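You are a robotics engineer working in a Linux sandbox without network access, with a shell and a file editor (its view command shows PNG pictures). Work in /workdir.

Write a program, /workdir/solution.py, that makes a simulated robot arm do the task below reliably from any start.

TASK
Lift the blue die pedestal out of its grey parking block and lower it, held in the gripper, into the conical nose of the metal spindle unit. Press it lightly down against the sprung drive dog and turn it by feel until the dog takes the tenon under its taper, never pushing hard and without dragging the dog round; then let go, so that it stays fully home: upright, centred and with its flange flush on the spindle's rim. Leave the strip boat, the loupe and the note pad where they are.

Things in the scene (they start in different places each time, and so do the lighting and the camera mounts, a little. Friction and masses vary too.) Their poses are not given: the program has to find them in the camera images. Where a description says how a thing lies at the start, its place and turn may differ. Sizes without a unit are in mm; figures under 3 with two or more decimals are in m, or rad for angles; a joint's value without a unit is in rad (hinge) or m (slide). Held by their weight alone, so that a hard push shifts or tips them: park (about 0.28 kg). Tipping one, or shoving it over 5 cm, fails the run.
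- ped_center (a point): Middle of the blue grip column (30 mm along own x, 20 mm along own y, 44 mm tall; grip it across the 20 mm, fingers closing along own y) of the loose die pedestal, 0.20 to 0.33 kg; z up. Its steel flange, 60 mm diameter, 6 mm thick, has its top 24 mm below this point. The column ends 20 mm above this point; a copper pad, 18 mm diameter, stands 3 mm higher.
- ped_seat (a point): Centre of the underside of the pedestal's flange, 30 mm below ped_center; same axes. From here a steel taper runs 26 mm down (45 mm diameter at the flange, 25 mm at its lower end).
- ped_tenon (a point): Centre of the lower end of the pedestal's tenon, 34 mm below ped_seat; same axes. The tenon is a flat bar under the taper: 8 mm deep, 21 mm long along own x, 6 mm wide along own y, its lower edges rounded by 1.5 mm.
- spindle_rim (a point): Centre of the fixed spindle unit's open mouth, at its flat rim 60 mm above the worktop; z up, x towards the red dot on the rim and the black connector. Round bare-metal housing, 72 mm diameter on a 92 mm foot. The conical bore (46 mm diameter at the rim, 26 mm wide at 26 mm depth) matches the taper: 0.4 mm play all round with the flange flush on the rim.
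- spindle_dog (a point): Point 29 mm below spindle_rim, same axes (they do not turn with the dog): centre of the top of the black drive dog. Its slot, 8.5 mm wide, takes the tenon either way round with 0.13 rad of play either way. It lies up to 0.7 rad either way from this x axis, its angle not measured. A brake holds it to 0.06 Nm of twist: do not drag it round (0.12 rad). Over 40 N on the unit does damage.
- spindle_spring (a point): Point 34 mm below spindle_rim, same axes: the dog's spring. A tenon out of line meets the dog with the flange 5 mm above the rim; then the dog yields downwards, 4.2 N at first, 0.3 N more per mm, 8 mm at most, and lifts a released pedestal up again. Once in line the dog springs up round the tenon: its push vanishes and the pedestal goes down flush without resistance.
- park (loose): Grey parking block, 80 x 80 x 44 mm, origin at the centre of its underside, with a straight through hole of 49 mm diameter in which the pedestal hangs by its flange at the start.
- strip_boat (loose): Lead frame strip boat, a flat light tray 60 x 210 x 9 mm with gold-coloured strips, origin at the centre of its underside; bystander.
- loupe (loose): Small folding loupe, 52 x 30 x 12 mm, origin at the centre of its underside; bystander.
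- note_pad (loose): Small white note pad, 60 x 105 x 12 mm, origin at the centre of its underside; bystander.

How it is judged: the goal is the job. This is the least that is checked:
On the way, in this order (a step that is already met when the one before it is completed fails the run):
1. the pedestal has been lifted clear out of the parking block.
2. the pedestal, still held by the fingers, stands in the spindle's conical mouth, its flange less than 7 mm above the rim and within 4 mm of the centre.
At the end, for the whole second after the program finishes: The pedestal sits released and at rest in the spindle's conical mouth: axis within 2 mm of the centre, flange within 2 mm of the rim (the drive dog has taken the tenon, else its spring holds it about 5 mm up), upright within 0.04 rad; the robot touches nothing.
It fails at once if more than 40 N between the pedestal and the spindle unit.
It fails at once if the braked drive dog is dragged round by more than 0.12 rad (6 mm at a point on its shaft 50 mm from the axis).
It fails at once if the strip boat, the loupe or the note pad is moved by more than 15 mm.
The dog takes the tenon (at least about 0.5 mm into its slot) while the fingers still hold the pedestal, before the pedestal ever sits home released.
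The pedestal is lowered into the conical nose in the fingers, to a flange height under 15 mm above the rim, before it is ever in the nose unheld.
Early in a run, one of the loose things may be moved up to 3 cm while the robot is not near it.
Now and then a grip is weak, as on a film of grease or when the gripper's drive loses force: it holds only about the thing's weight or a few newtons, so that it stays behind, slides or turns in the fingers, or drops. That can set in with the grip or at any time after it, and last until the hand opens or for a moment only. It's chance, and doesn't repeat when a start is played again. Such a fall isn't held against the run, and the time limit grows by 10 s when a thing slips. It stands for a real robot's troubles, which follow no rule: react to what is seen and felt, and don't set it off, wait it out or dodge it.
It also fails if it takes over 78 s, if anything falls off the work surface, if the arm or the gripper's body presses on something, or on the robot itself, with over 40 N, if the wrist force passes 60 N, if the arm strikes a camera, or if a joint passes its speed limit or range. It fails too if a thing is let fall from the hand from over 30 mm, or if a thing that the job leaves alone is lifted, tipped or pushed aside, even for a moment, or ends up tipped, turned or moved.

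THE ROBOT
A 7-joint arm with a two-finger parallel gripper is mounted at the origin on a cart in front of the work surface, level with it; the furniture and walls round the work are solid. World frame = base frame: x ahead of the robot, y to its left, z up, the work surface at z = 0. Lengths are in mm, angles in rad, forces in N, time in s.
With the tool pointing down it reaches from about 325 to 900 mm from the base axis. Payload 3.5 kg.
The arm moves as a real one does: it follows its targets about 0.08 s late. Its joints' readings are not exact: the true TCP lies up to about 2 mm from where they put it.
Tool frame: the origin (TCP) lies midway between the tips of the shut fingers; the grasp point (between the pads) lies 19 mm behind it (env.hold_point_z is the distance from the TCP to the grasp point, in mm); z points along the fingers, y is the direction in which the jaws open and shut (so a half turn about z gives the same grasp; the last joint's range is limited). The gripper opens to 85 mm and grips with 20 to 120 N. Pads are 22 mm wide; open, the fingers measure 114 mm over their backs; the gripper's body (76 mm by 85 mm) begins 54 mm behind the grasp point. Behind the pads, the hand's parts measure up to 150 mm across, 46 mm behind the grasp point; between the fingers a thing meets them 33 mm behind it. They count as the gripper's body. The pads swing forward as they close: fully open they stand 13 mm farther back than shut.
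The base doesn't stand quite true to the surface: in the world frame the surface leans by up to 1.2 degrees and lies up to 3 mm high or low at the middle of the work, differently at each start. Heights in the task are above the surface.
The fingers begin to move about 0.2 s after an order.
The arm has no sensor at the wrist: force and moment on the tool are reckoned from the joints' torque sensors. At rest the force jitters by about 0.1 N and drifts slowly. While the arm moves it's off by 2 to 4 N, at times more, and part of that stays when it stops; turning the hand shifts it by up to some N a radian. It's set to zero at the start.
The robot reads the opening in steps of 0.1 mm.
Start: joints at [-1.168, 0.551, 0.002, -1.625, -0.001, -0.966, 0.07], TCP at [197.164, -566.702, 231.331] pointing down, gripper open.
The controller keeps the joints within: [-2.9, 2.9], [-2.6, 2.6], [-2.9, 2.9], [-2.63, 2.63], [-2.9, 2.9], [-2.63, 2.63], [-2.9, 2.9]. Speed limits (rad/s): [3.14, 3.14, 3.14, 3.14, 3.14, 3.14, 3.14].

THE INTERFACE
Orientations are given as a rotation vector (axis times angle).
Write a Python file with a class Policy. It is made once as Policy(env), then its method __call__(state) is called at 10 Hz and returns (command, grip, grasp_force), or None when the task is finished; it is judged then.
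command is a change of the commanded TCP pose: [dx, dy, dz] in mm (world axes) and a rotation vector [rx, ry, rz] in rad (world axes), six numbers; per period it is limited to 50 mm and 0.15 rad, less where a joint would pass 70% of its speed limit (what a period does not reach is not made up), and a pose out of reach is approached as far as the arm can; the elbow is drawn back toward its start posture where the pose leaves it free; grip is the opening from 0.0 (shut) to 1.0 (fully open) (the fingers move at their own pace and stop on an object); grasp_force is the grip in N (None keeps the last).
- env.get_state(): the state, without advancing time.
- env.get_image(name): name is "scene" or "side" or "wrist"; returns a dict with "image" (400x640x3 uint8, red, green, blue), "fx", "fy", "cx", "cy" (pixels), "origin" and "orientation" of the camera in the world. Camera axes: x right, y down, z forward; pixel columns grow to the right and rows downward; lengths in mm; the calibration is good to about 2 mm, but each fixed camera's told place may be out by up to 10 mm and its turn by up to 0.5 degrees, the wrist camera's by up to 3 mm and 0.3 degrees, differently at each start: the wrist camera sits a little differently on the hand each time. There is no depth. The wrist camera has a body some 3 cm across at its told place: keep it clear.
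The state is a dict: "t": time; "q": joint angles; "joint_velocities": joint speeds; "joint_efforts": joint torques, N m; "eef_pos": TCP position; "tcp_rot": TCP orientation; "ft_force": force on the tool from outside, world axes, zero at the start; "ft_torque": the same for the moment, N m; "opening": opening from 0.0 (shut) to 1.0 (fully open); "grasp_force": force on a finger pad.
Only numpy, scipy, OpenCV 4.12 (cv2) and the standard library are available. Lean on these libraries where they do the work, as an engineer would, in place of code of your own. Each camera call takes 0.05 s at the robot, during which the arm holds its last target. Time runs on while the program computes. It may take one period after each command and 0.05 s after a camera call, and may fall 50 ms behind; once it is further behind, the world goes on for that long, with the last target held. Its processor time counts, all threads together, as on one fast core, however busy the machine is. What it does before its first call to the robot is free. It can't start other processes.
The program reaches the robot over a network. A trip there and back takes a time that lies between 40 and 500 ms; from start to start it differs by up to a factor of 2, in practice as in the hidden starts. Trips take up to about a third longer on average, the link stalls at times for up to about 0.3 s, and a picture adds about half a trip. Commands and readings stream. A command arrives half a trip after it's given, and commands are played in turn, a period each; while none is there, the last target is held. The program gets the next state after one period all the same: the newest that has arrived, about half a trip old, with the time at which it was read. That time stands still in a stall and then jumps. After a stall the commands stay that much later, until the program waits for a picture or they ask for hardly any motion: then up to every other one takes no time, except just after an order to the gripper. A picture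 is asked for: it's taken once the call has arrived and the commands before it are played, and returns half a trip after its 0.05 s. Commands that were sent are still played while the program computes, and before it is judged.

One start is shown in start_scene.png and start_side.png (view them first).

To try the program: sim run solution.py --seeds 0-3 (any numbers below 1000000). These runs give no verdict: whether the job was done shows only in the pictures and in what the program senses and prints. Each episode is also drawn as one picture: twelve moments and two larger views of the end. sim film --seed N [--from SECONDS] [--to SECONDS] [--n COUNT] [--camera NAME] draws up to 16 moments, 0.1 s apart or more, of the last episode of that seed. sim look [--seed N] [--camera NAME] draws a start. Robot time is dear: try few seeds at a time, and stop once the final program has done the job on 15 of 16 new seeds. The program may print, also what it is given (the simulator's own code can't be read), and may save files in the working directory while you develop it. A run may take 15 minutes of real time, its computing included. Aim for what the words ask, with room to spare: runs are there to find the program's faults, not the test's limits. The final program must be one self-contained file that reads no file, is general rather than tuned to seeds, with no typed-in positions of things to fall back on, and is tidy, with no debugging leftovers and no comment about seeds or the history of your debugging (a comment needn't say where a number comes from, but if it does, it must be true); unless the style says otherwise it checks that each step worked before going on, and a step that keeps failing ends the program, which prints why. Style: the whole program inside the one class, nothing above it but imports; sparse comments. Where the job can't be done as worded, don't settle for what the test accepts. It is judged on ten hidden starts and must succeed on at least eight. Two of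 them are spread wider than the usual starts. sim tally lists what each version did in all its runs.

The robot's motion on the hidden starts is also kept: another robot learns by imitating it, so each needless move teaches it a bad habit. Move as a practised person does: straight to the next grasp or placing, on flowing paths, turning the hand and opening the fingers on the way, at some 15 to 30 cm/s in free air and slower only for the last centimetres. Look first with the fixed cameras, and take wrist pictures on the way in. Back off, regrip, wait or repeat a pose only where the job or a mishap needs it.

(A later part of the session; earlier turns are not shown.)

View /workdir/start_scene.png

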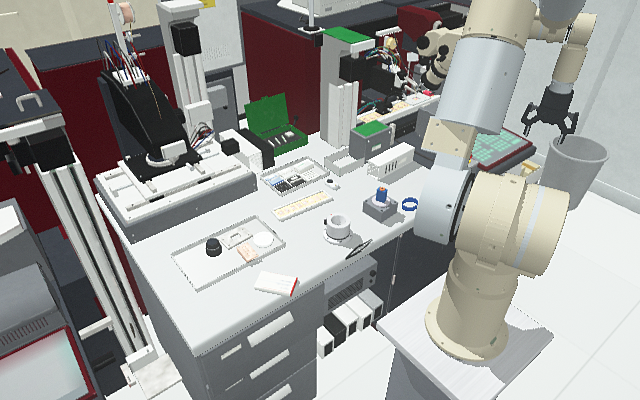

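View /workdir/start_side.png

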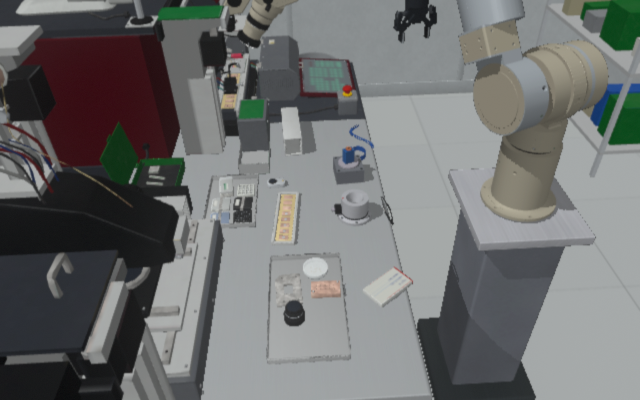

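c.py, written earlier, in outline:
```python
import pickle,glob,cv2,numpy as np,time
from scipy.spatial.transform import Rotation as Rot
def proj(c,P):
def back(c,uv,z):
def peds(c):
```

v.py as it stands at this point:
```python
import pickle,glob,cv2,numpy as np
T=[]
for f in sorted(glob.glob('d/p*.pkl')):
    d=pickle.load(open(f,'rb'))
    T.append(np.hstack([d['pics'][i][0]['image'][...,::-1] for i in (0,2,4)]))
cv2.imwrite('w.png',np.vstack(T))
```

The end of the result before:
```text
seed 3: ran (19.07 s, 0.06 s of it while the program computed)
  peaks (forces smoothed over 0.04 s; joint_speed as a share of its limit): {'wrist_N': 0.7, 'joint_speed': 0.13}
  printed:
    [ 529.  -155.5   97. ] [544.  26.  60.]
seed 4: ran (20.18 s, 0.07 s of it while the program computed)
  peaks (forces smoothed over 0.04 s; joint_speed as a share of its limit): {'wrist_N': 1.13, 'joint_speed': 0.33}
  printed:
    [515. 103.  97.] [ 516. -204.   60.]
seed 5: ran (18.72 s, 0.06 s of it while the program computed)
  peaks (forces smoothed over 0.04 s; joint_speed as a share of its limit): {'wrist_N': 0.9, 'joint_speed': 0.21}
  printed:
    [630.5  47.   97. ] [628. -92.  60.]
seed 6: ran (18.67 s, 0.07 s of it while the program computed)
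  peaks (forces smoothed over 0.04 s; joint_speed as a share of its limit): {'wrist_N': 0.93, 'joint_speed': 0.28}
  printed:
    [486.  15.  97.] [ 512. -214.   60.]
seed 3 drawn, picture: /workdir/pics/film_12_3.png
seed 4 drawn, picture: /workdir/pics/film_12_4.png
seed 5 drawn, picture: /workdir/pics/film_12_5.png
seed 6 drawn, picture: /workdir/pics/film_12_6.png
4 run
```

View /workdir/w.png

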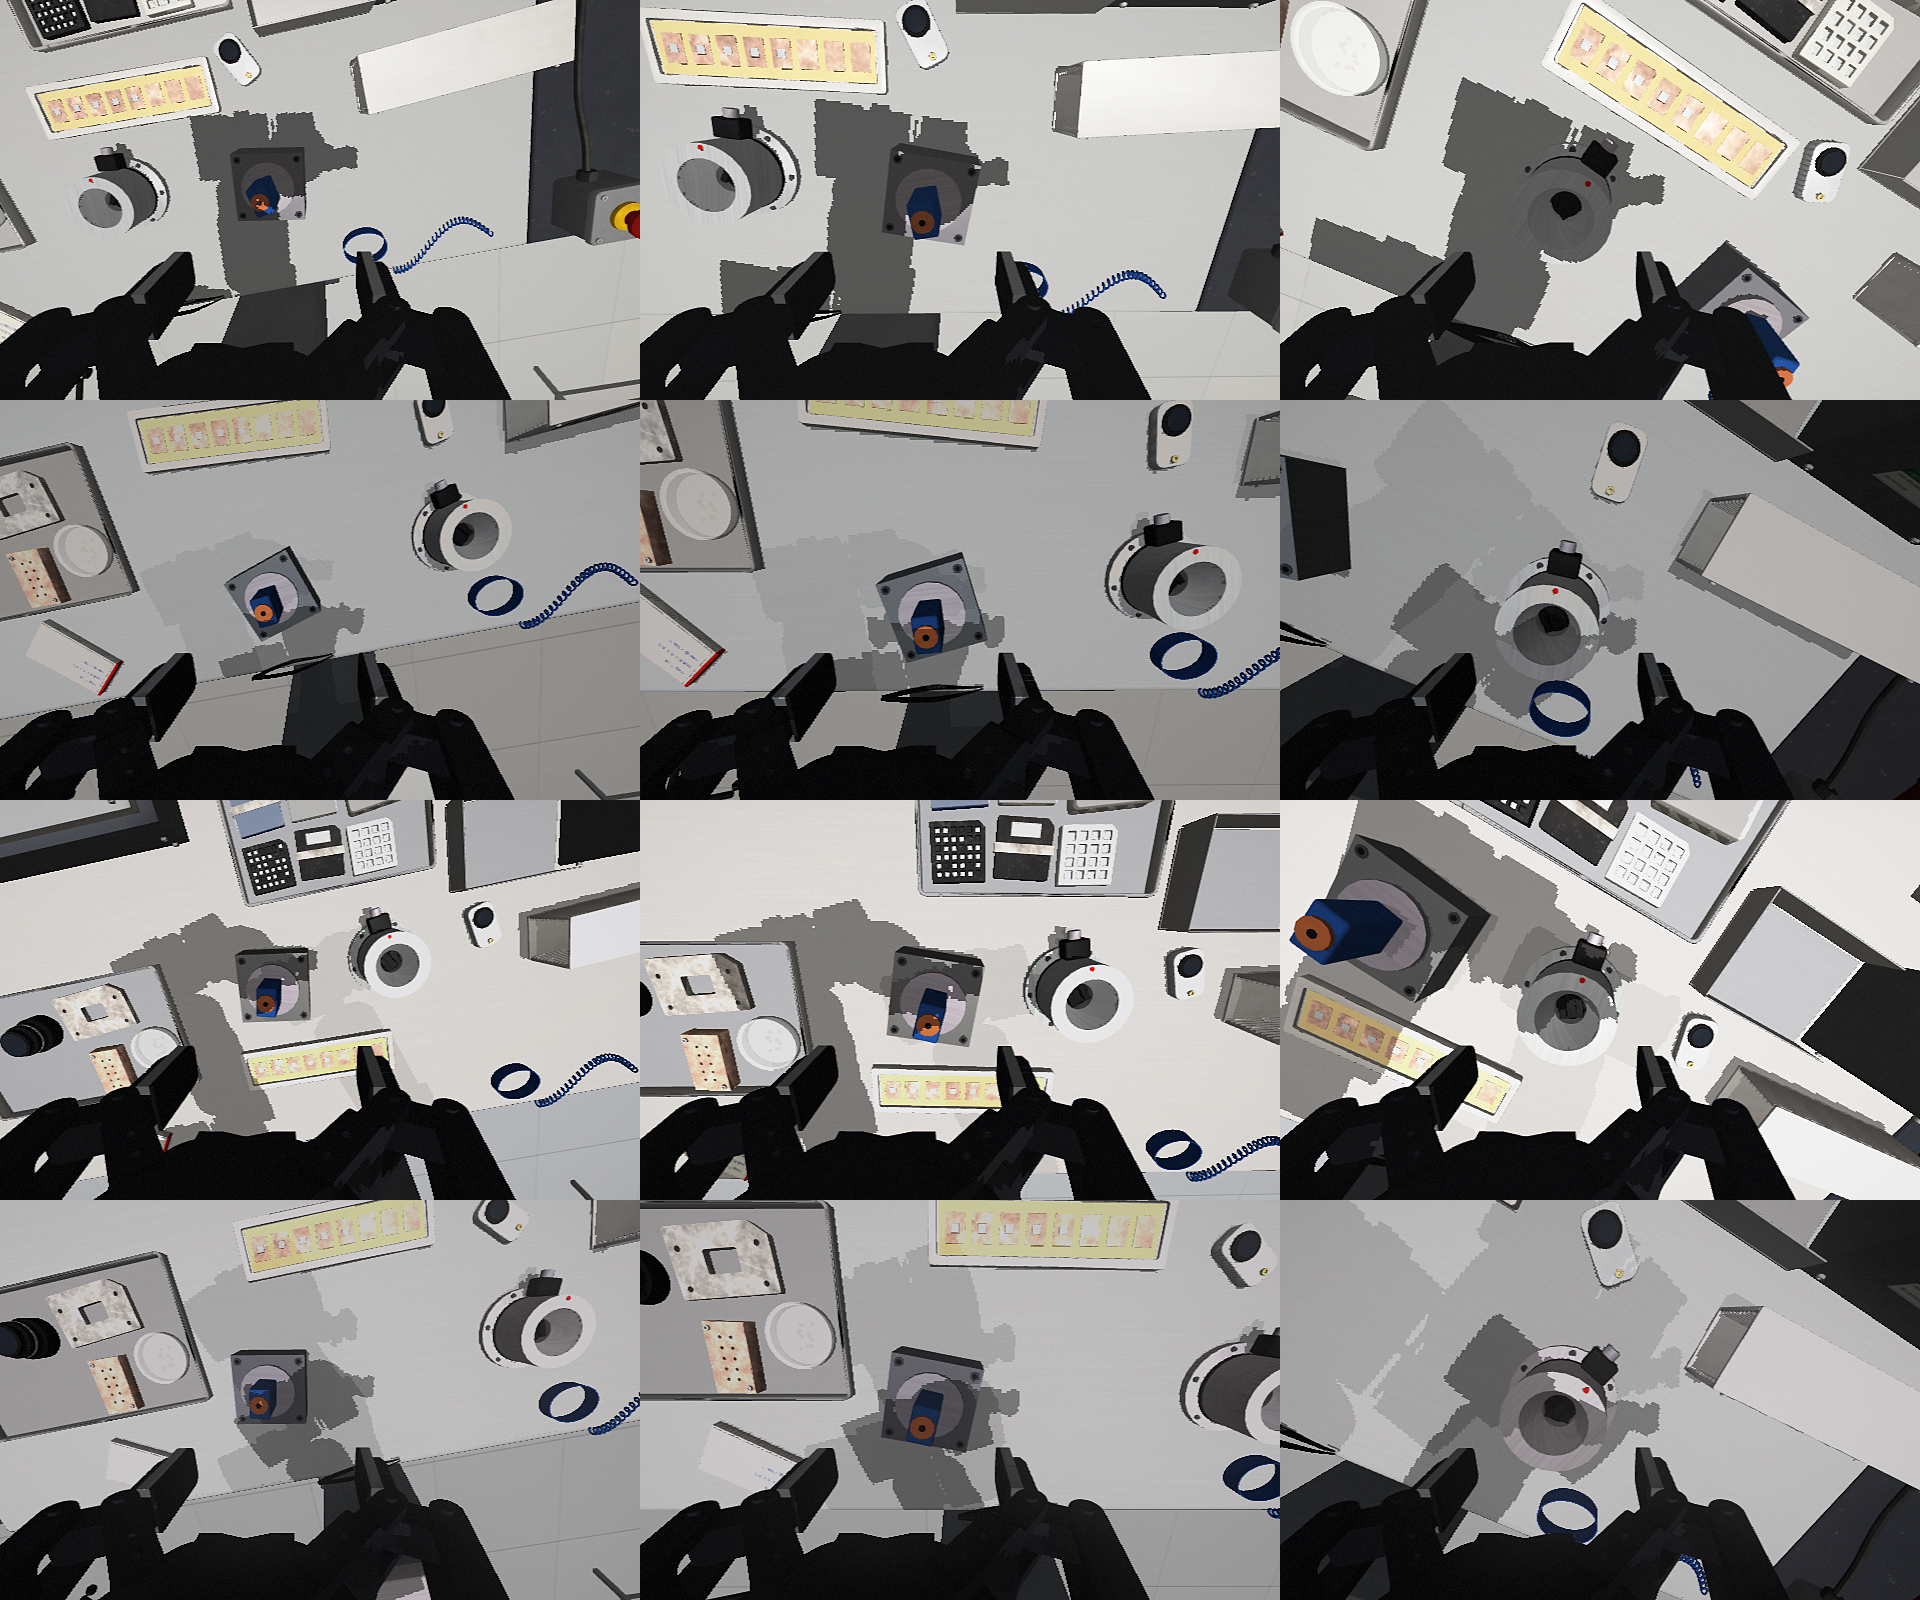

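```bash
cd /workdir; cat > v.py <<'E'
import pickle,glob,cv2,numpy as np
from c import *
T=[]
for f in sorted(glob.glob('d/p*.pkl')):
    d=pickle.load(open(f,'rb'))
    r=[]
    for i,P in ((2,d['P']-[0,0,30]),(1,d['S']),(3,d['S']),(5,d['S'])):
        c=d['pics'][i][0];u=proj(c,P)
        im=cv2.getRectSubPix(c['image'],(120,120),tuple(np.rint(u)+.5))
        im=(255*(im/255.)**.7).astype(np.uint8)
        r.append(cv2.resize(im[...,::-1],None,fx=4,fy=4,interpolation=cv2.INTER_NEAREST))
    T.append(np.hstack(r))
cv2.imwrite('w.png',np.vstack(T))
np.set_printoptions(precision=2,suppress=True,linewidth=200)
d=pickle.load(open('d/p0.pkl','rb'))
for s,p,r in d['log']: print('%.2f'%s['t'],p,s['eef_pos']-p,(Rot.from_rotvec(s['tcp_rot'])*Rot.from_rotvec(r).inv()).as_rotvec()*100,s['ft_force'],s['ft_torque'])
for c,s in d['pics']: print(s['t'],Rot.from_rotvec(s['tcp_rot']).inv().apply(c['origin']-s['eef_pos']))
E
python3 v.py; python3 -c "import matplotlib"
```

View /workdir/w.png

```text
0.82 [ 197.98 -561.37  224.05] [-0.96 -1.16  0.01] [ 0.02 -0.   -0.32] [-0.18 -1.3  -0.75] [-0.06  0.01 -0.01]
0.92 [ 201.13 -557.79  223.82] [-4.15 -4.75  0.25] [ 0.03  0.01 -1.31] [-0.4  -1.48 -1.39] [-0.06  0.02 -0.03]
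1.02 [ 206.2  -552.04  223.45] [ -9.19 -10.5    0.62] [ 0.04  0.03 -2.88] [-0.17 -1.52 -1.64] [-0.05  0.   -0.03]
1.12 [ 213.04 -544.27  222.95] [-15.29 -17.99   2.14] [-0.16 -0.03 -4.78] [ 1.02 -1.12 -2.53] [ 0.01 -0.07  0.04]
1.22 [ 221.5  -534.66  222.34] [-20.59 -25.34   5.21] [-0.67 -0.15 -6.43] [-0.95 -2.91 -2.5 ] [-0.08  0.07 -0.05]
1.32 [ 231.44 -523.38  221.62] [-25.41 -31.4    7.47] [-0.98 -0.25 -7.92] [-0.98 -1.86 -2.02] [-0.03  0.07 -0.04]
1.42 [ 242.71 -510.58  220.8 ] [-28.98 -36.45   8.66] [-1.1  -0.37 -9.16] [-0.96 -1.16 -3.74] [ 0.08  0.09 -0.05]
1.52 [ 255.15 -496.45  219.89] [-32.59 -40.99   9.37] [ -1.15  -0.43 -10.32] [-0.42 -3.78 -2.15] [-0.15  0.04 -0.05]
1.62 [ 268.64 -481.14  218.91] [-35.9  -45.     9.85] [ -1.16  -0.49 -11.37] [-1.75 -1.68 -3.21] [ 0.03  0.14 -0.08]
1.72 [ 283.   -464.83  217.87] [-38.81 -48.5   10.21] [ -1.15  -0.55 -12.3 ] [-1.74 -1.14 -1.09] [-0.01  0.15 -0.09]
1.82 [ 298.11 -447.68  216.77] [-41.35 -51.48  10.47] [ -1.13  -0.6  -13.1 ] [-0.99 -2.17 -2.46] [-0.04  0.09 -0.06]
1.92 [ 313.8  -429.86  215.63] [-43.48 -53.96  10.67] [ -1.1   -0.66 -13.77] [-0.78 -2.66 -2.98] [-0.04  0.1  -0.08]
2.02 [ 329.94 -411.53  214.46] [-45.22 -55.93  10.9 ] [ -1.07  -0.72 -14.31] [-1.32 -0.7  -2.11] [ 0.04  0.12 -0.06]
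2.12 [ 346.37 -392.87  213.27] [-46.52 -57.42  11.1 ] [ -1.03  -0.78 -14.72] [-0.9  -3.19 -2.02] [-0.12  0.1  -0.08]
2.22 [ 362.95 -374.05  212.06] [-47.39 -58.41  11.26] [ -1.    -0.85 -14.99] [-1.19  1.48 -1.64] [ 0.17  0.11 -0.01]
2.32 [ 379.53 -355.22  210.86] [-47.83 -58.91  11.38] [ -0.96  -0.91 -15.11] [-0.97 -2.5  -2.65] [-0.06  0.13 -0.09]
2.42 [ 395.96 -336.56  209.66] [-47.83 -58.9   11.44] [ -0.91  -0.98 -15.06] [-1.12 -1.   -2.43] [ 0.03  0.13 -0.07]
2.52 [ 412.1  -318.24  208.49] [-47.41 -58.4   11.46] [ -0.86  -1.04 -14.92] [-0.67 -0.89 -0.99] [-0.01  0.07 -0.05]
2.62 [ 427.8  -300.42  207.35] [-46.54 -57.39  11.43] [ -0.81  -1.09 -14.64] [-4.48 -1.03 -2.64] [ 0.03  0.36 -0.17]
2.72 [ 442.9  -283.27  206.25] [-45.25 -55.89  11.35] [ -0.75  -1.15 -14.23] [ 0.11 -1.01 -2.1 ] [ 0.01  0.06 -0.04]
2.82 [ 457.27 -266.95  205.21] [-43.52 -53.88  11.34] [ -0.7   -1.21 -13.68] [-0.06 -1.35 -3.47] [ 0.03  0.12 -0.06]
2.92 [ 470.75 -251.65  204.23] [-41.35 -51.41  11.67] [ -0.71  -1.33 -12.99] [-2.26  0.1  -2.56] [ 0.09  0.23 -0.09]
3.02 [ 483.2  -237.51  203.33] [-39.5  -48.01  11.08] [ -0.59  -1.23 -12.18] [ 0.08 -0.72 -3.87] [ 0.07  0.12 -0.03]
3.12 [ 494.46 -224.72  202.51] [-36.25 -44.64  10.84] [ -0.56  -1.33 -11.22] [-0.84 -2.57 -0.75] [-0.13  0.09 -0.12]
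3.22 [ 504.4  -213.43  201.79] [-32.39 -40.8   10.55] [ -0.55  -1.47 -10.16] [-1.65 -2.81 -2.65] [-0.09  0.21 -0.15]
3.32 [ 512.86 -203.82  201.17] [-28.57 -36.32  10.19] [-0.49 -1.46 -8.97] [-2.6  -2.2  -2.12] [-0.08  0.25 -0.15]
3.42 [ 519.7  -196.06  200.68] [-24.17 -31.63   9.53] [-0.44 -1.42 -7.66] [-1.89 -2.12 -2.35] [-0.08  0.2  -0.14]
3.52 [ 524.77 -190.3   200.31] [-19.48 -26.38   8.78] [-0.38 -1.36 -6.21] [-1.54 -0.51 -2.29] [ 0.03  0.18 -0.07]
3.62 [ 527.92 -186.73  200.08] [-14.35 -20.6    8.19] [-0.36 -1.34 -4.62] [-2.92 -2.06 -4.07] [-0.03  0.35 -0.13]
3.72 [ 529.  -185.5  200. ] [ -8.73 -14.25   7.71] [-0.35 -1.35 -2.88] [-2.21 -0.46 -2.46] [ 0.02  0.24 -0.06]
4.21 [ 529.  -185.5  200. ] [ 0.15 -4.23  7.11] [-0.39 -1.35 -0.06] [-1.53  0.15 -1.05] [ 0.04  0.14 -0.02]
4.31 [ 529.  -185.5  200. ] [ 0.11 -4.33  7.13] [-0.39 -1.35 -0.09] [-1.79 -0.32 -1.39] [ 0.03  0.18 -0.04]
4.41 [ 529.  -185.5  200. ] [ 0.11 -4.23  7.14] [-0.37 -1.36 -0.07] [-2.58 -0.91 -1.15] [-0.04  0.21 -0.09]
4.51 [ 529.  -185.5  200. ] [ 0.16 -4.48  7.48] [-0.39 -1.43 -0.14] [-2.92 -0.96 -0.1 ] [-0.04  0.2  -0.08]
4.61 [ 529.  -185.5  200. ] [ 0.22 -4.38  7.38] [-0.39 -1.41 -0.13] [-2.53 -0.81 -0.04] [-0.03  0.18 -0.09]
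5.10 [ 529.   -184.66  198.18] [ 0.31 -4.89  8.98] [-0.37 -1.38 -0.63] [-2.61 -0.13 -1.31] [ 0.03  0.22 -0.06]
5.20 [ 529.   -182.38  193.24] [ 0.3  -7.18 13.92] [-0.36 -1.38 -2.15] [-2.59  0.12 -1.81] [ 0.05  0.25 -0.05]
5.30 [ 529.   -179.02  185.96] [  0.26 -10.51  21.16] [-0.34 -1.38 -4.28] [-2.21  0.23 -1.58] [ 0.06  0.21 -0.03]
5.40 [ 529.   -174.94  177.12] [  0.87 -14.09  28.58] [-0.37 -1.55 -6.38] [-1.3  -1.66 -1.1 ] [-0.06  0.16 -0.09]
5.50 [ 529.  -170.5  167.5] [  0.86 -16.1   32.94] [-0.34 -1.55 -7.78] [-1.08 -1.85 -2.49] [-0.06  0.19 -0.08]
5.60 [ 529.   -166.06  157.88] [  0.45 -16.54  34.56] [-0.19 -1.44 -8.51] [-0.55 -2.05 -2.49] [-0.07  0.15 -0.09]
5.70 [ 529.   -161.98  149.04] [  0.29 -16.15  34.18] [-0.08 -1.39 -8.55] [-0.24  0.05 -0.75] [ 0.04  0.06 -0.  ]
5.80 [ 529.   -158.62  141.76] [  0.24 -15.25  31.81] [-0.09 -1.36 -7.81] [-1.   -2.12 -1.45] [-0.1   0.13 -0.1 ]
5.90 [ 529.   -156.34  136.82] [  0.19 -13.16  27.18] [-0.07 -1.34 -6.39] [-1.09 -1.   -2.12] [-0.03  0.15 -0.06]
6.00 [ 529.  -155.5  135. ] [  0.14 -10.04  20.31] [-0.06 -1.33 -4.28] [-1.44  0.5  -2.12] [ 0.05  0.18 -0.  ]
6.10 [ 529.  -155.5  135. ] [ 0.1  -6.8  13.26] [-0.05 -1.32 -2.11] [-0.53 -0.76 -1.98] [-0.02  0.11 -0.04]
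6.20 [ 529.  -155.5  135. ] [ 0.06 -4.83  8.65] [-0.09 -1.3  -0.63] [-0.81 -1.99 -1.77] [-0.1   0.13 -0.1 ]
6.30 [ 529.  -155.5  135. ] [ 0.2  -4.4   7.13] [-0.16 -1.36 -0.02] [ 0.45 -2.15  0.1 ] [-0.12 -0.04 -0.08]
6.40 [ 529.  -155.5  135. ] [-0.35 -4.25  7.1 ] [-0.13 -1.34 -0.04] [-1.38 -0.67 -1.37] [-0.03  0.15 -0.06]
6.50 [ 529.  -155.5  135. ] [ 0.25 -4.4   7.53] [-0.15 -1.49 -0.06] [-1.22 -0.44 -0.58] [-0.01  0.11 -0.04]
6.99 [ 529.19 -153.19  135.19] [ 0.16 -6.42  7.  ] [-0.1  -1.45 -0.71] [-2.11 -0.24 -0.09] [ 0.01  0.15 -0.04]
7.09 [ 529.73 -146.68  135.73] [ -0.43 -12.93   6.45] [-0.08 -1.44 -2.51] [-2.21 -0.75  0.08] [-0.03  0.15 -0.06]
7.19 [ 530.56 -136.62  136.56] [ -1.29 -22.89   5.62] [-0.06 -1.44 -5.19] [-1.68 -0.83 -0.21] [-0.05  0.12 -0.04]
7.29 [ 531.63 -123.66  137.63] [ -2.14 -33.56   4.67] [-0.04 -1.42 -8.09] [-2.85 -2.64 -2.25] [-0.13  0.28 -0.12]
7.39 [ 532.89 -108.44  138.89] [ -2.67 -42.04   3.69] [  0.01  -1.35 -10.43] [-2.69 -1.39 -2.91] [-0.05  0.29 -0.07]
7.49 [534.28 -91.61 140.28] [ -4.07 -48.79   3.32] [  0.06  -1.26 -12.4 ] [-1.36 -3.99 -2.51] [-0.22  0.2  -0.15]
7.59 [535.75 -73.81 141.75] [ -4.11 -52.83   3.18] [  0.17  -1.35 -13.63] [-0.73 -1.54 -1.54] [-0.09  0.1  -0.06]
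7.69 [537.25 -55.69 143.25] [ -4.01 -55.26   3.13] [  0.22  -1.41 -14.27] [-1.19 -2.66 -2.95] [-0.15  0.21 -0.11]
7.79 [538.72 -37.89 144.72] [ -4.   -56.06   3.08] [  0.29  -1.42 -14.48] [-1.6  -1.38 -1.12] [-0.08  0.16 -0.06]
7.89 [540.11 -21.06 146.11] [ -3.55 -55.05   3.17] [  0.36  -1.51 -14.19] [-3.04 -3.47 -1.95] [-0.21  0.28 -0.15]
7.99 [541.37  -5.84 147.37] [ -3.3  -52.18   3.39] [  0.43  -1.49 -13.4 ] [-4.71 -0.79 -2.3 ] [-0.05  0.41 -0.03]
8.09 [542.44   7.12 148.44] [ -3.05 -47.48   3.74] [  0.48  -1.44 -12.09] [-2.18 -2.38 -3.34] [-0.15  0.28 -0.09]
8.19 [543.27  17.18 149.27] [ -2.61 -40.89   4.22] [  0.53  -1.39 -10.27] [-1.9  -3.63 -2.7 ] [-0.23  0.25 -0.14]
8.29 [543.81  23.69 149.81] [ -2.8  -32.47   4.56] [ 0.55 -1.22 -7.94] [-1.47 -2.5  -2.54] [-0.16  0.21 -0.11]
8.39 [544.  26. 150.] [ -1.7  -22.14   5.47] [ 0.58 -1.25 -5.09] [-2.31 -3.27 -3.02] [-0.22  0.28 -0.12]
8.49 [544.  26. 150.] [ -0.61 -12.41   6.38] [ 0.6  -1.28 -2.41] [-2.38 -1.87 -3.56] [-0.14  0.3  -0.07]
8.59 [544.  26. 150.] [ 0.26 -5.92  7.17] [ 0.59 -1.35 -0.52] [-1.27 -0.73 -2.77] [-0.06  0.21 -0.03]
8.69 [544.  26. 150.] [ 0.67 -3.49  7.72] [ 0.62 -1.42  0.1 ] [-2.01 -1.03 -1.97] [-0.08  0.22 -0.04]
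8.79 [544.  26. 150.] [ 0.36 -4.41  7.53] [ 0.57 -1.35 -0.05] [-2.15 -0.6  -2.2 ] [-0.05  0.23  0.01]
8.89 [544.  26. 150.] [ 0.26 -4.61  7.29] [ 0.58 -1.3  -0.12] [-1.83 -0.37 -2.49] [-0.04  0.23  0.  ]
9.38 [544.    26.   148.32] [ 0.29 -4.13  8.84] [ 0.6  -1.29 -0.07] [-2.68 -0.36 -2.54] [-0.04  0.3   0.02]
9.48 [544.    26.   143.76] [ 0.29 -4.12 13.41] [ 0.6  -1.29 -0.07] [-2.61 -0.66 -2.4 ] [-0.06  0.26  0.  ]
9.58 [544.    26.   137.04] [ 0.2  -4.13 20.05] [ 0.61 -1.28 -0.07] [-2.68 -0.23 -2.14] [-0.02  0.28  0.03]
9.68 [544.    26.   128.88] [ 0.22 -4.22 26.67] [ 0.6  -1.32 -0.11] [-2.01 -0.49 -1.69] [-0.04  0.2   0.01]
9.78 [544.  26. 120.] [ 1.21 -4.09 31.08] [ 0.62 -1.48 -0.1 ] [-1.32 -0.26 -2.4 ] [-0.04  0.19  0.01]
9.88 [544.    26.   111.12] [ 0.84 -3.97 32.63] [ 0.62 -1.37 -0.08] [-1.2  -1.4   0.28] [-0.08  0.07 -0.04]
9.98 [544.    26.   102.96] [ 0.37 -4.01 32.14] [ 0.61 -1.26 -0.08] [-0.92 -0.97 -0.78] [-0.05  0.11 -0.02]
10.08 [544.    26.    96.24] [ 0.24 -4.01 29.83] [ 0.61 -1.22 -0.07] [-1.69 -1.03 -2.23] [-0.09  0.2  -0.02]
10.18 [544.    26.    91.68] [ 0.15 -4.03 25.54] [ 0.61 -1.2  -0.07] [-1.26 -1.62 -1.71] [-0.11  0.16 -0.06]
10.28 [544.  26.  90.] [ 0.09 -4.03 19.19] [ 0.61 -1.19 -0.07] [-1.83 -1.82 -0.94] [-0.11  0.15 -0.05]
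10.38 [544.  26.  90.] [ 0.05 -4.04 12.69] [ 0.61 -1.18 -0.07] [-1.78 -0.9  -4.03] [-0.09  0.28 -0.01]
10.48 [544.  26.  90.] [ 0.   -4.06  8.43] [ 0.61 -1.18 -0.08] [-2.71 -1.28 -1.25] [-0.08  0.21 -0.01]
10.58 [544.  26.  90.] [-0.16 -4.11  6.94] [ 0.6  -1.19 -0.08] [-1.59  0.4  -1.51] [0.02 0.17 0.03]
10.68 [544.  26.  90.] [-0.35 -4.17  7.15] [ 0.6  -1.23 -0.08] [-1.42 -1.09 -2.84] [-0.1   0.2  -0.03]
10.78 [544.  26.  90.] [ 0.33 -4.1   7.59] [ 0.61 -1.38 -0.08] [-1.4  -1.44 -2.02] [-0.1   0.18 -0.04]
11.27 [544.  26.  90.] [ 0.33 -4.07  7.21] [ 0.61 -1.32  0.25] [-1.59 -1.26 -1.95] [-0.1   0.18 -0.04]
11.37 [544.  26.  90.] [ 0.28 -4.09  7.2 ] [ 0.6  -1.31  1.2 ] [-1.56 -1.11 -1.95] [-0.1   0.18 -0.02]
11.47 [544.  26.  90.] [ 0.26 -4.08  7.21] [ 0.6  -1.31  2.66] [-1.69 -0.94 -2.82] [-0.09  0.23 -0.02]
11.57 [544.  26.  90.] [ 0.27 -4.2   7.27] [ 0.58 -1.33  4.33] [-2.51 -0.52 -2.7 ] [-0.06  0.27  0.01]
11.67 [544.  26.  90.] [ 0.29 -4.19  7.24] [ 0.55 -1.33  5.86] [-2.16 -1.01 -2.58] [-0.09  0.26 -0.02]
11.77 [544.  26.  90.] [ 0.27 -4.12  7.19] [ 0.52 -1.33  7.29] [-2.52 -1.95 -1.87] [-0.13  0.25 -0.05]
11.87 [544.  26.  90.] [ 0.26 -4.08  7.18] [ 0.49 -1.35  8.59] [-0.9  -0.76 -2.97] [-0.06  0.19 -0.02]
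11.97 [544.  26.  90.] [ 0.25 -4.06  7.17] [ 0.44 -1.36  9.76] [-0.36 -1.2  -1.5 ] [-0.08  0.09 -0.04]
12.07 [544.  26.  90.] [ 0.25 -4.05  7.17] [ 0.39 -1.37 10.81] [-2.   -2.44 -2.48] [-0.16  0.23 -0.08]
12.17 [544.  26.  90.] [ 0.25 -4.04  7.17] [ 0.34 -1.39 11.71] [-0.7  -0.61 -2.8 ] [-0.04  0.17 -0.02]
12.27 [544.  26.  90.] [ 0.25 -4.04  7.16] [ 0.28 -1.4  12.49] [ 0.22 -1.42 -1.16] [-0.09  0.04 -0.07]
12.37 [544.  26.  90.] [ 0.25 -4.04  7.16] [ 0.22 -1.41 13.15] [-2.79 -2.05 -1.42] [-0.12  0.25 -0.08]
12.47 [544.  26.  90.] [ 0.24 -4.01  7.14] [ 0.16 -1.41 13.68] [-2.1  -1.16 -3.33] [-0.07  0.28 -0.04]
12.57 [544.  26.  90.] [ 0.24 -3.97  7.12] [ 0.09 -1.42 14.08] [ 0.8   0.63 -2.74] [0.05 0.07 0.03]
12.67 [544.  26.  90.] [ 0.24 -3.95  7.1 ] [ 0.03 -1.42 14.35] [-1.76 -2.06 -2.52] [-0.1   0.22 -0.09]
12.77 [544.  26.  90.] [ 0.23 -3.91  7.08] [-0.04 -1.41 14.49] [-2.43 -0.97 -0.35] [-0.05  0.18 -0.06]
12.87 [544.  26.  90.] [ 0.23 -3.88  7.06] [-0.11 -1.41 14.5 ] [-1.76  0.37 -2.14] [ 0.06  0.19 -0.  ]
12.97 [544.  26.  90.] [ 0.23 -3.85  7.04] [-0.18 -1.4  14.38] [ 0.21 -1.88 -3.66] [-0.08  0.15 -0.07]
13.07 [544.  26.  90.] [ 0.23 -3.82  7.03] [-0.24 -1.38 14.13] [-1.18 -0.3  -2.28] [ 0.02  0.18 -0.03]
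13.17 [544.  26.  90.] [ 0.22 -3.79  7.  ] [-0.31 -1.36 13.74] [-2.12  0.12 -1.31] [ 0.05  0.2  -0.04]
13.27 [544.  26.  90.] [ 0.21 -3.77  6.98] [-0.37 -1.35 13.23] [-2.81 -0.98 -2.96] [-0.01  0.3  -0.09]
13.37 [544.  26.  90.] [ 0.22 -3.74  6.96] [-0.43 -1.33 12.58] [ 1.12 -0.76 -3.16] [ 0.02  0.05 -0.03]
13.47 [544.  26.  90.] [ 0.21 -3.72  6.94] [-0.48 -1.3  11.81] [-1.09 -0.6  -1.28] [ 0.01  0.13 -0.04]
13.57 [544.  26.  90.] [ 0.21 -3.7   6.93] [-0.53 -1.28 10.9 ] [-0.26 -0.01 -3.08] [ 0.06  0.13 -0.01]
13.67 [544.  26.  90.] [ 0.21 -3.68  6.92] [-0.57 -1.26  9.86] [ 0.08 -0.1  -0.82] [ 0.02  0.04 -0.02]
13.77 [544.  26.  90.] [ 0.21 -3.67  6.9 ] [-0.61 -1.24  8.69] [-3.04 -0.75 -0.45] [-0.02  0.2  -0.1 ]
13.87 [544.  26.  90.] [ 0.21 -3.66  6.89] [-0.65 -1.22  7.39] [ 0.04 -0.   -2.75] [ 0.08  0.11 -0.01]
13.97 [544.  26.  90.] [ 0.21 -3.79  6.97] [-0.69 -1.21  5.95] [-0.78 -0.66 -1.35] [ 0.    0.11 -0.04]
14.07 [544.  26.  90.] [ 0.24 -3.93  7.07] [-0.72 -1.21  4.37] [-1.78  0.05 -2.66] [ 0.09  0.22 -0.06]
14.17 [544.  26.  90.] [ 0.25 -3.97  7.13] [-0.73 -1.21  2.66] [-1.47  1.15 -2.27] [0.16 0.17 0.  ]
14.27 [544.  26.  90.] [ 0.24 -4.01  7.12] [-0.72 -1.22  1.05] [-1.22 -0.79 -3.05] [ 0.05  0.18 -0.08]
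14.37 [544.  26.  90.] [ 0.45 -4.14  7.11] [-0.81 -1.2   0.22] [-0.16 -1.22 -2.79] [ 0.02  0.1  -0.04]
14.47 [544.  26.  90.] [ 0.07 -3.87  6.97] [-0.78 -1.09 -0.06] [-0.74 -1.27 -2.46] [ 0.    0.14 -0.06]
14.57 [544.  26.  90.] [ 0.12 -3.98  7.1 ] [-0.78 -1.14 -0.1 ] [-1.76 -0.9  -2.57] [ 0.02  0.2  -0.09]
14.67 [544.  26.  90.] [ 0.21 -4.1   7.23] [-0.77 -1.18 -0.11] [-2.52 -0.22 -3.24] [ 0.09  0.27 -0.07]
15.15 [544.    26.    89.93] [ 0.26 -4.18  7.35] [-0.76 -1.22 -0.12] [-2.81 -1.11 -3.15] [ 0.02  0.29 -0.12]
15.25 [544.    26.    89.72] [ 0.26 -4.15  7.55] [-0.75 -1.22 -0.11] [-2.59 -0.85 -2.6 ] [ 0.02  0.26 -0.1 ]
15.35 [544.    26.    89.39] [ 0.33 -4.18  7.86] [-0.77 -1.23 -0.12] [-2.36 -1.   -2.62] [ 0.02  0.22 -0.11]
15.45 [544.    26.    88.96] [ 0.23 -4.01  8.  ] [-0.78 -1.19 -0.06] [-1.4  -2.19 -3.01] [-0.04  0.19 -0.12]
15.55 [544.    26.    88.44] [ 0.23 -4.03  8.39] [-0.77 -1.2  -0.07] [-1.21 -1.93 -3.36] [-0.01  0.19 -0.1 ]
15.65 [544.    26.    87.84] [ 0.27 -4.12  8.73] [-0.77 -1.22 -0.08] [-0.55 -1.05 -1.87] [-0.    0.11 -0.06]
15.75 [544.    26.    87.18] [ 0.27 -4.13  8.95] [-0.76 -1.21 -0.09] [ 1.43 -0.92 -2.05] [ 0.02 -0.03  0.01]
15.85 [544.    26.    86.48] [ 0.27 -4.13  9.11] [-0.76 -1.21 -0.09] [ 0.97 -1.58 -1.53] [-0.04 -0.   -0.04]
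15.95 [544.    26.    85.75] [ 0.27 -4.13  9.24] [-0.77 -1.21 -0.09] [ 0.49 -1.65 -0.09] [-0.08 -0.02 -0.05]
16.05 [544.  26.  85.] [ 0.26 -4.13  9.33] [-0.76 -1.21 -0.09] [-0.08 -1.87 -1.94] [-0.04  0.08 -0.08]
16.15 [544.    26.    84.25] [ 0.3  -4.12  9.44] [-0.76 -1.22 -0.09] [-1.34 -2.   -1.6 ] [-0.08  0.15 -0.12]
16.25 [544.    26.    83.52] [ 0.35 -4.1   9.56] [-0.76 -1.25 -0.09] [-1.5  -1.12 -0.13] [-0.05  0.1  -0.08]
16.35 [544.    26.    82.82] [ 0.42 -4.09  9.66] [-0.75 -1.27 -0.09] [-0.96 -1.53 -0.64] [-0.07  0.09 -0.09]
16.45 [544.    26.    82.16] [ 0.49 -4.08  9.72] [-0.75 -1.3  -0.09] [-1.79 -1.41 -0.06] [-0.08  0.13 -0.1 ]
16.55 [544.    26.    81.56] [ 0.45 -4.09  9.48] [-0.75 -1.28 -0.09] [-1.84 -0.86 -2.15] [ 0.02  0.2  -0.09]
16.65 [544.    26.    81.04] [ 0.35 -4.1   9.12] [-0.76 -1.25 -0.09] [-2.49 -0.43 -1.94] [ 0.06  0.23 -0.08]
16.75 [544.    26.    80.61] [ 0.3  -4.11  8.79] [-0.76 -1.23 -0.09] [-2.77 -1.5  -2.23] [-0.01  0.26 -0.13]
16.85 [544.    26.    80.28] [ 0.28 -4.12  8.49] [-0.76 -1.22 -0.09] [-2.62 -1.07 -3.08] [ 0.03  0.27 -0.11]
16.95 [544.    26.    80.07] [ 0.28 -4.12  8.16] [-0.76 -1.21 -0.09] [-2.71  0.09 -1.56] [ 0.07  0.23 -0.07]
17.05 [544.  26.  80.] [ 0.27 -4.11  7.8 ] [-0.76 -1.21 -0.09] [-1.76  0.44 -1.52] [ 0.08  0.17 -0.04]
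17.15 [544.  26.  80.] [ 0.24 -4.13  7.41] [-0.77 -1.2  -0.09] [-0.54  0.45 -0.48] [ 0.06  0.06 -0.01]
17.25 [544.  26.  80.] [ 0.16 -4.14  7.05] [-0.77 -1.17 -0.09] [ 0.06  1.01 -0.69] [0.11 0.03 0.04]
17.35 [544.  26.  80.] [ 0.04 -4.16  6.72] [-0.78 -1.12 -0.08] [-0.64  1.18  0.03] [0.09 0.05 0.01]
17.45 [544.  26.  80.] [ 0.02 -4.16  6.72] [-0.78 -1.12 -0.09] [-0.78  1.07 -0.29] [0.09 0.07 0.02]
17.55 [544.  26.  80.] [ 0.16 -4.15  6.96] [-0.78 -1.17 -0.09] [-0.66  0.88 -1.3 ] [0.11 0.08 0.01]
4.1083 [  81.85   25.06 -141.64]
5.0 [  82.03   24.71 -141.67]
6.8917 [  82.1    24.75 -141.78]
9.2833 [  81.96   24.81 -141.66]
11.1667 [  82.11   24.71 -141.78]
15.05 [  82.04   24.64 -141.54]
Traceback (most recent call last):
  File "<string>", line 1, in <module>
    import matplotlib
ModuleNotFoundError: No module named 'matplotlib'
```

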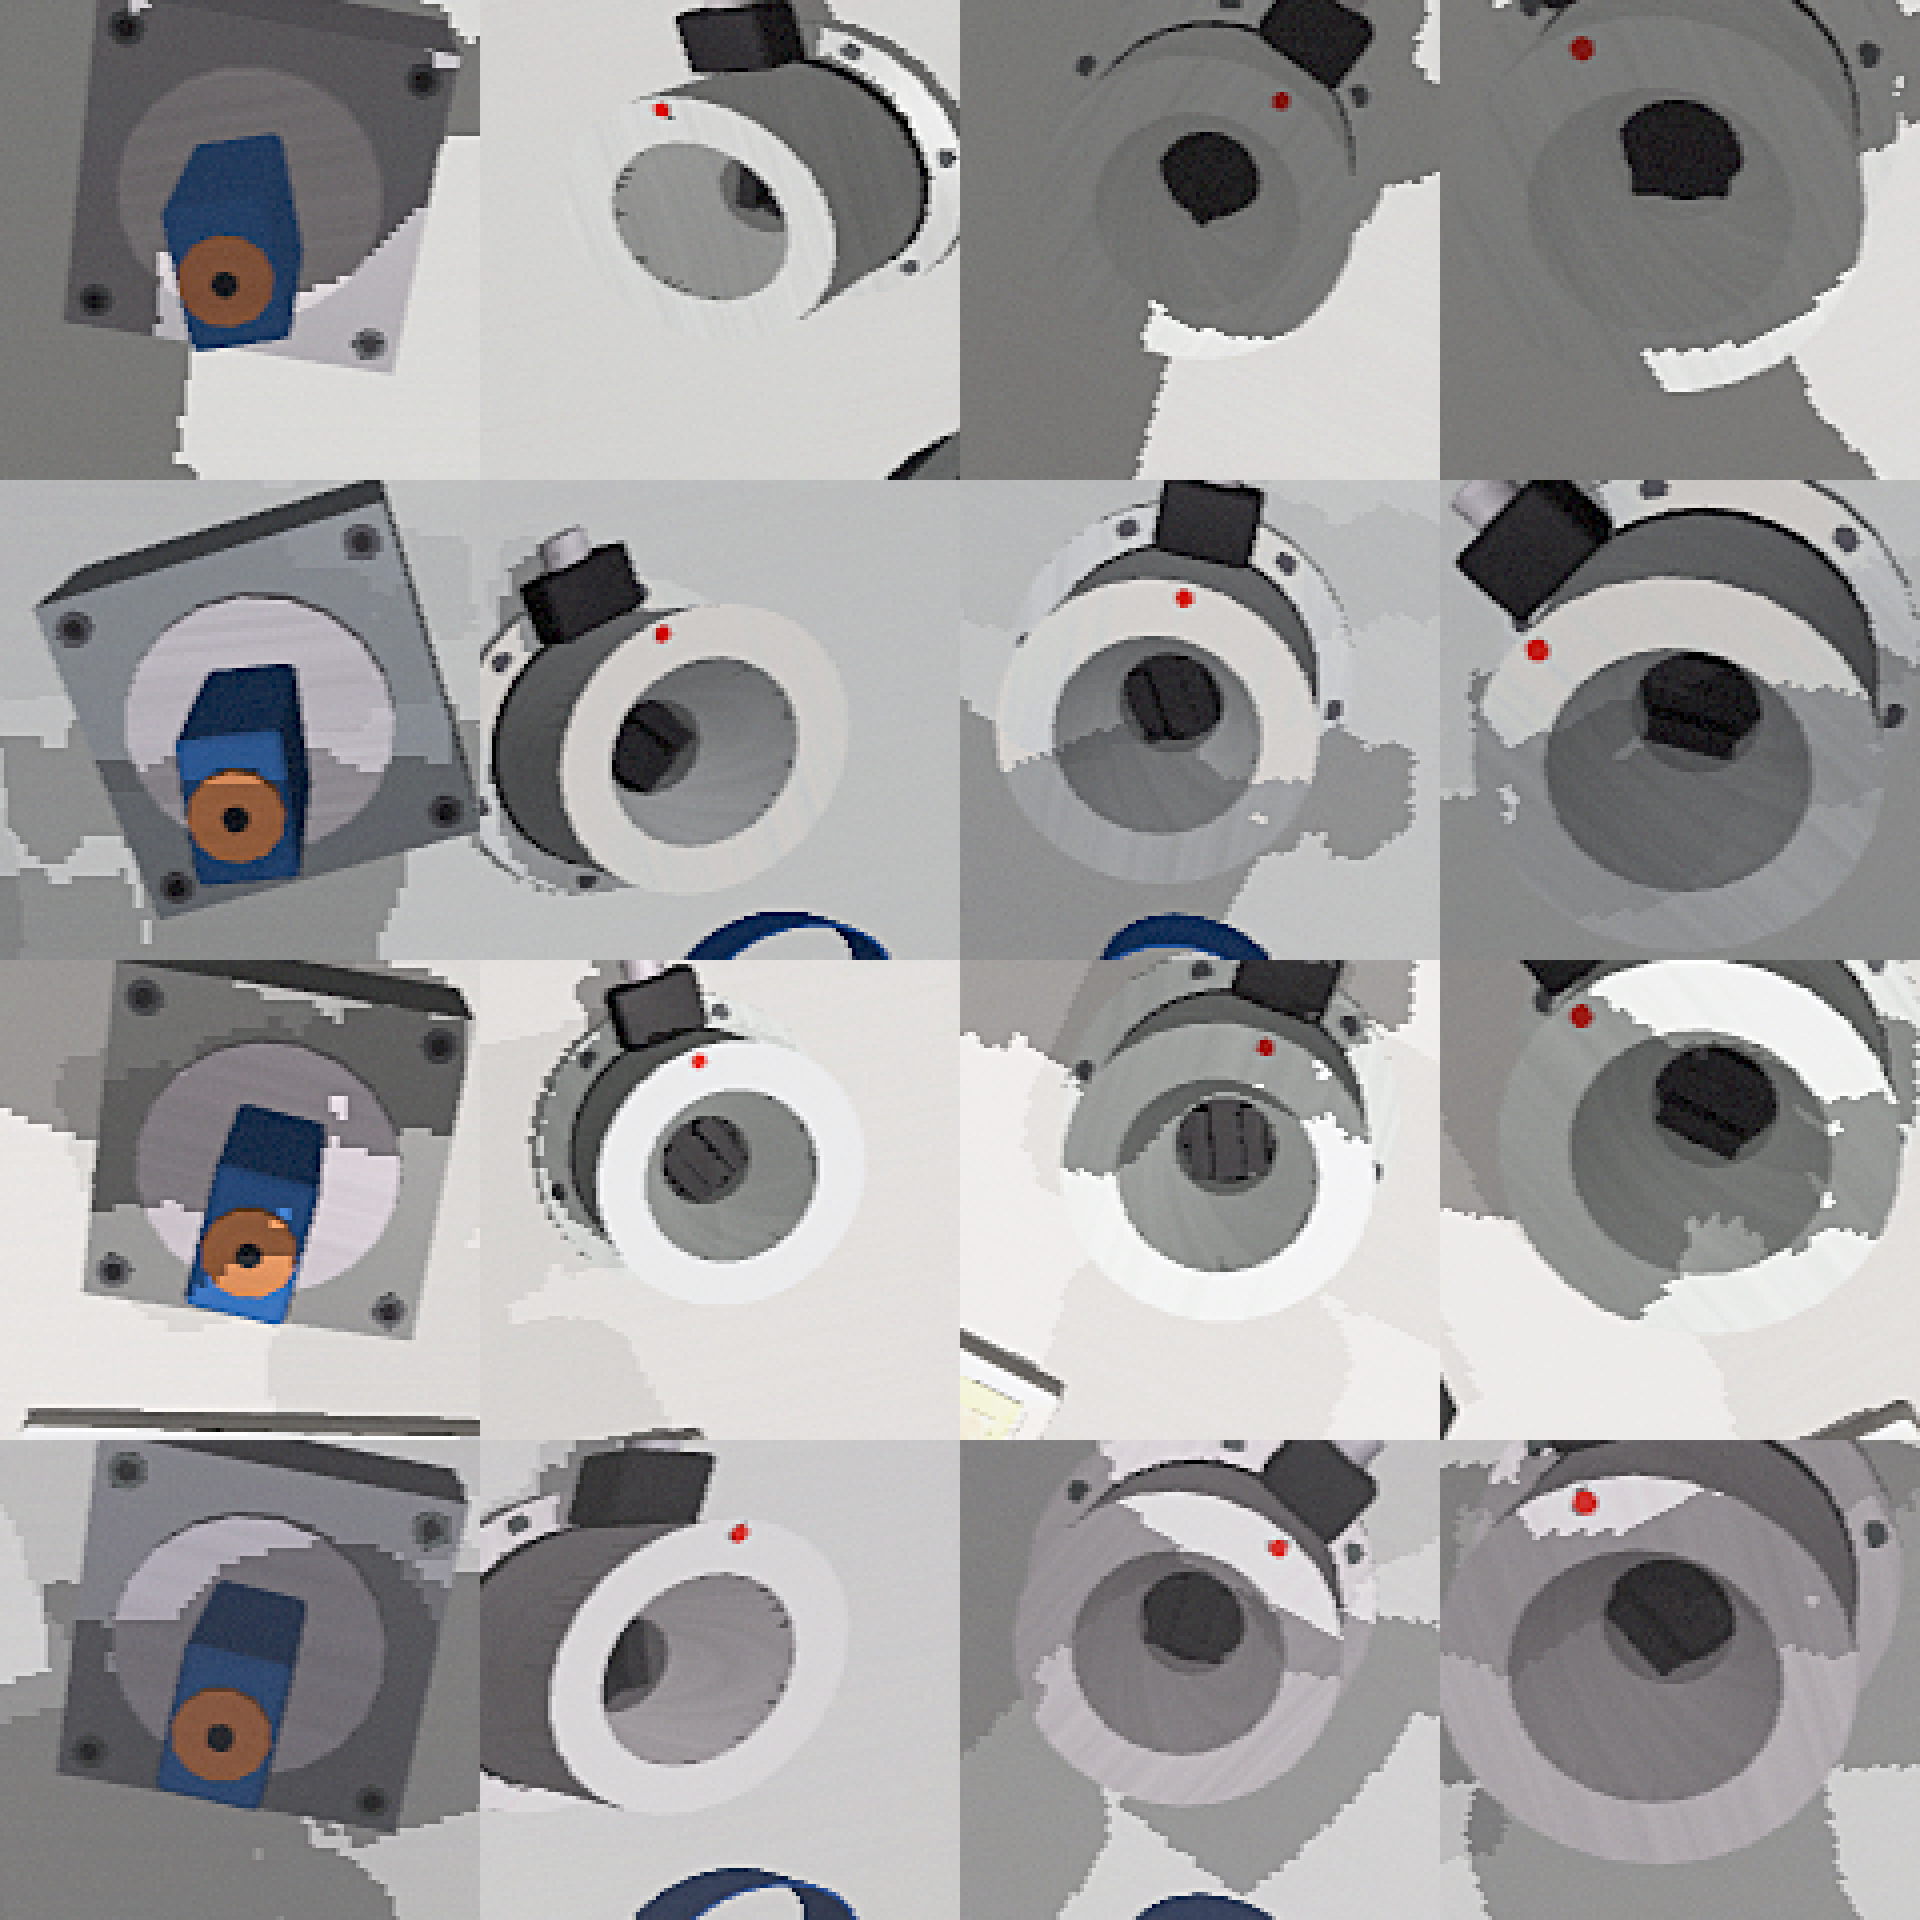

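```bash
cd /workdir; cat > v.py <<'E'
import pickle,glob,cv2,numpy as np
from c import *
T=[]
for f,i in (('d/p1.pkl',0),('d/p3.pkl',0)):
    d=pickle.load(open(f,'rb'));c,s=d['pics'][i]
    R=Rot.from_rotvec(s['tcp_rot'])
    im=(255*(c['image']/255.)**.6).astype(np.uint8)[...,::-1]
    im=cv2.resize(im,None,fx=6,fy=6,interpolation=cv2.INTER_CUBIC)
    for x in(-11,11):
      for y in(-49,-42.5,42.5,49):
        for z in(-13,-50):
            u=(proj(c,s['eef_pos']+R.apply([x,y,z]))+.5)*6
            cv2.circle(im,tuple(u.astype(int)),3,(0,0,255),-1)
    T.append(im[230*6:350*6,110*6:420*6])
cv2.imwrite('w.png',np.vstack(T))
E
python3 v.py
```

View /workdir/w.png

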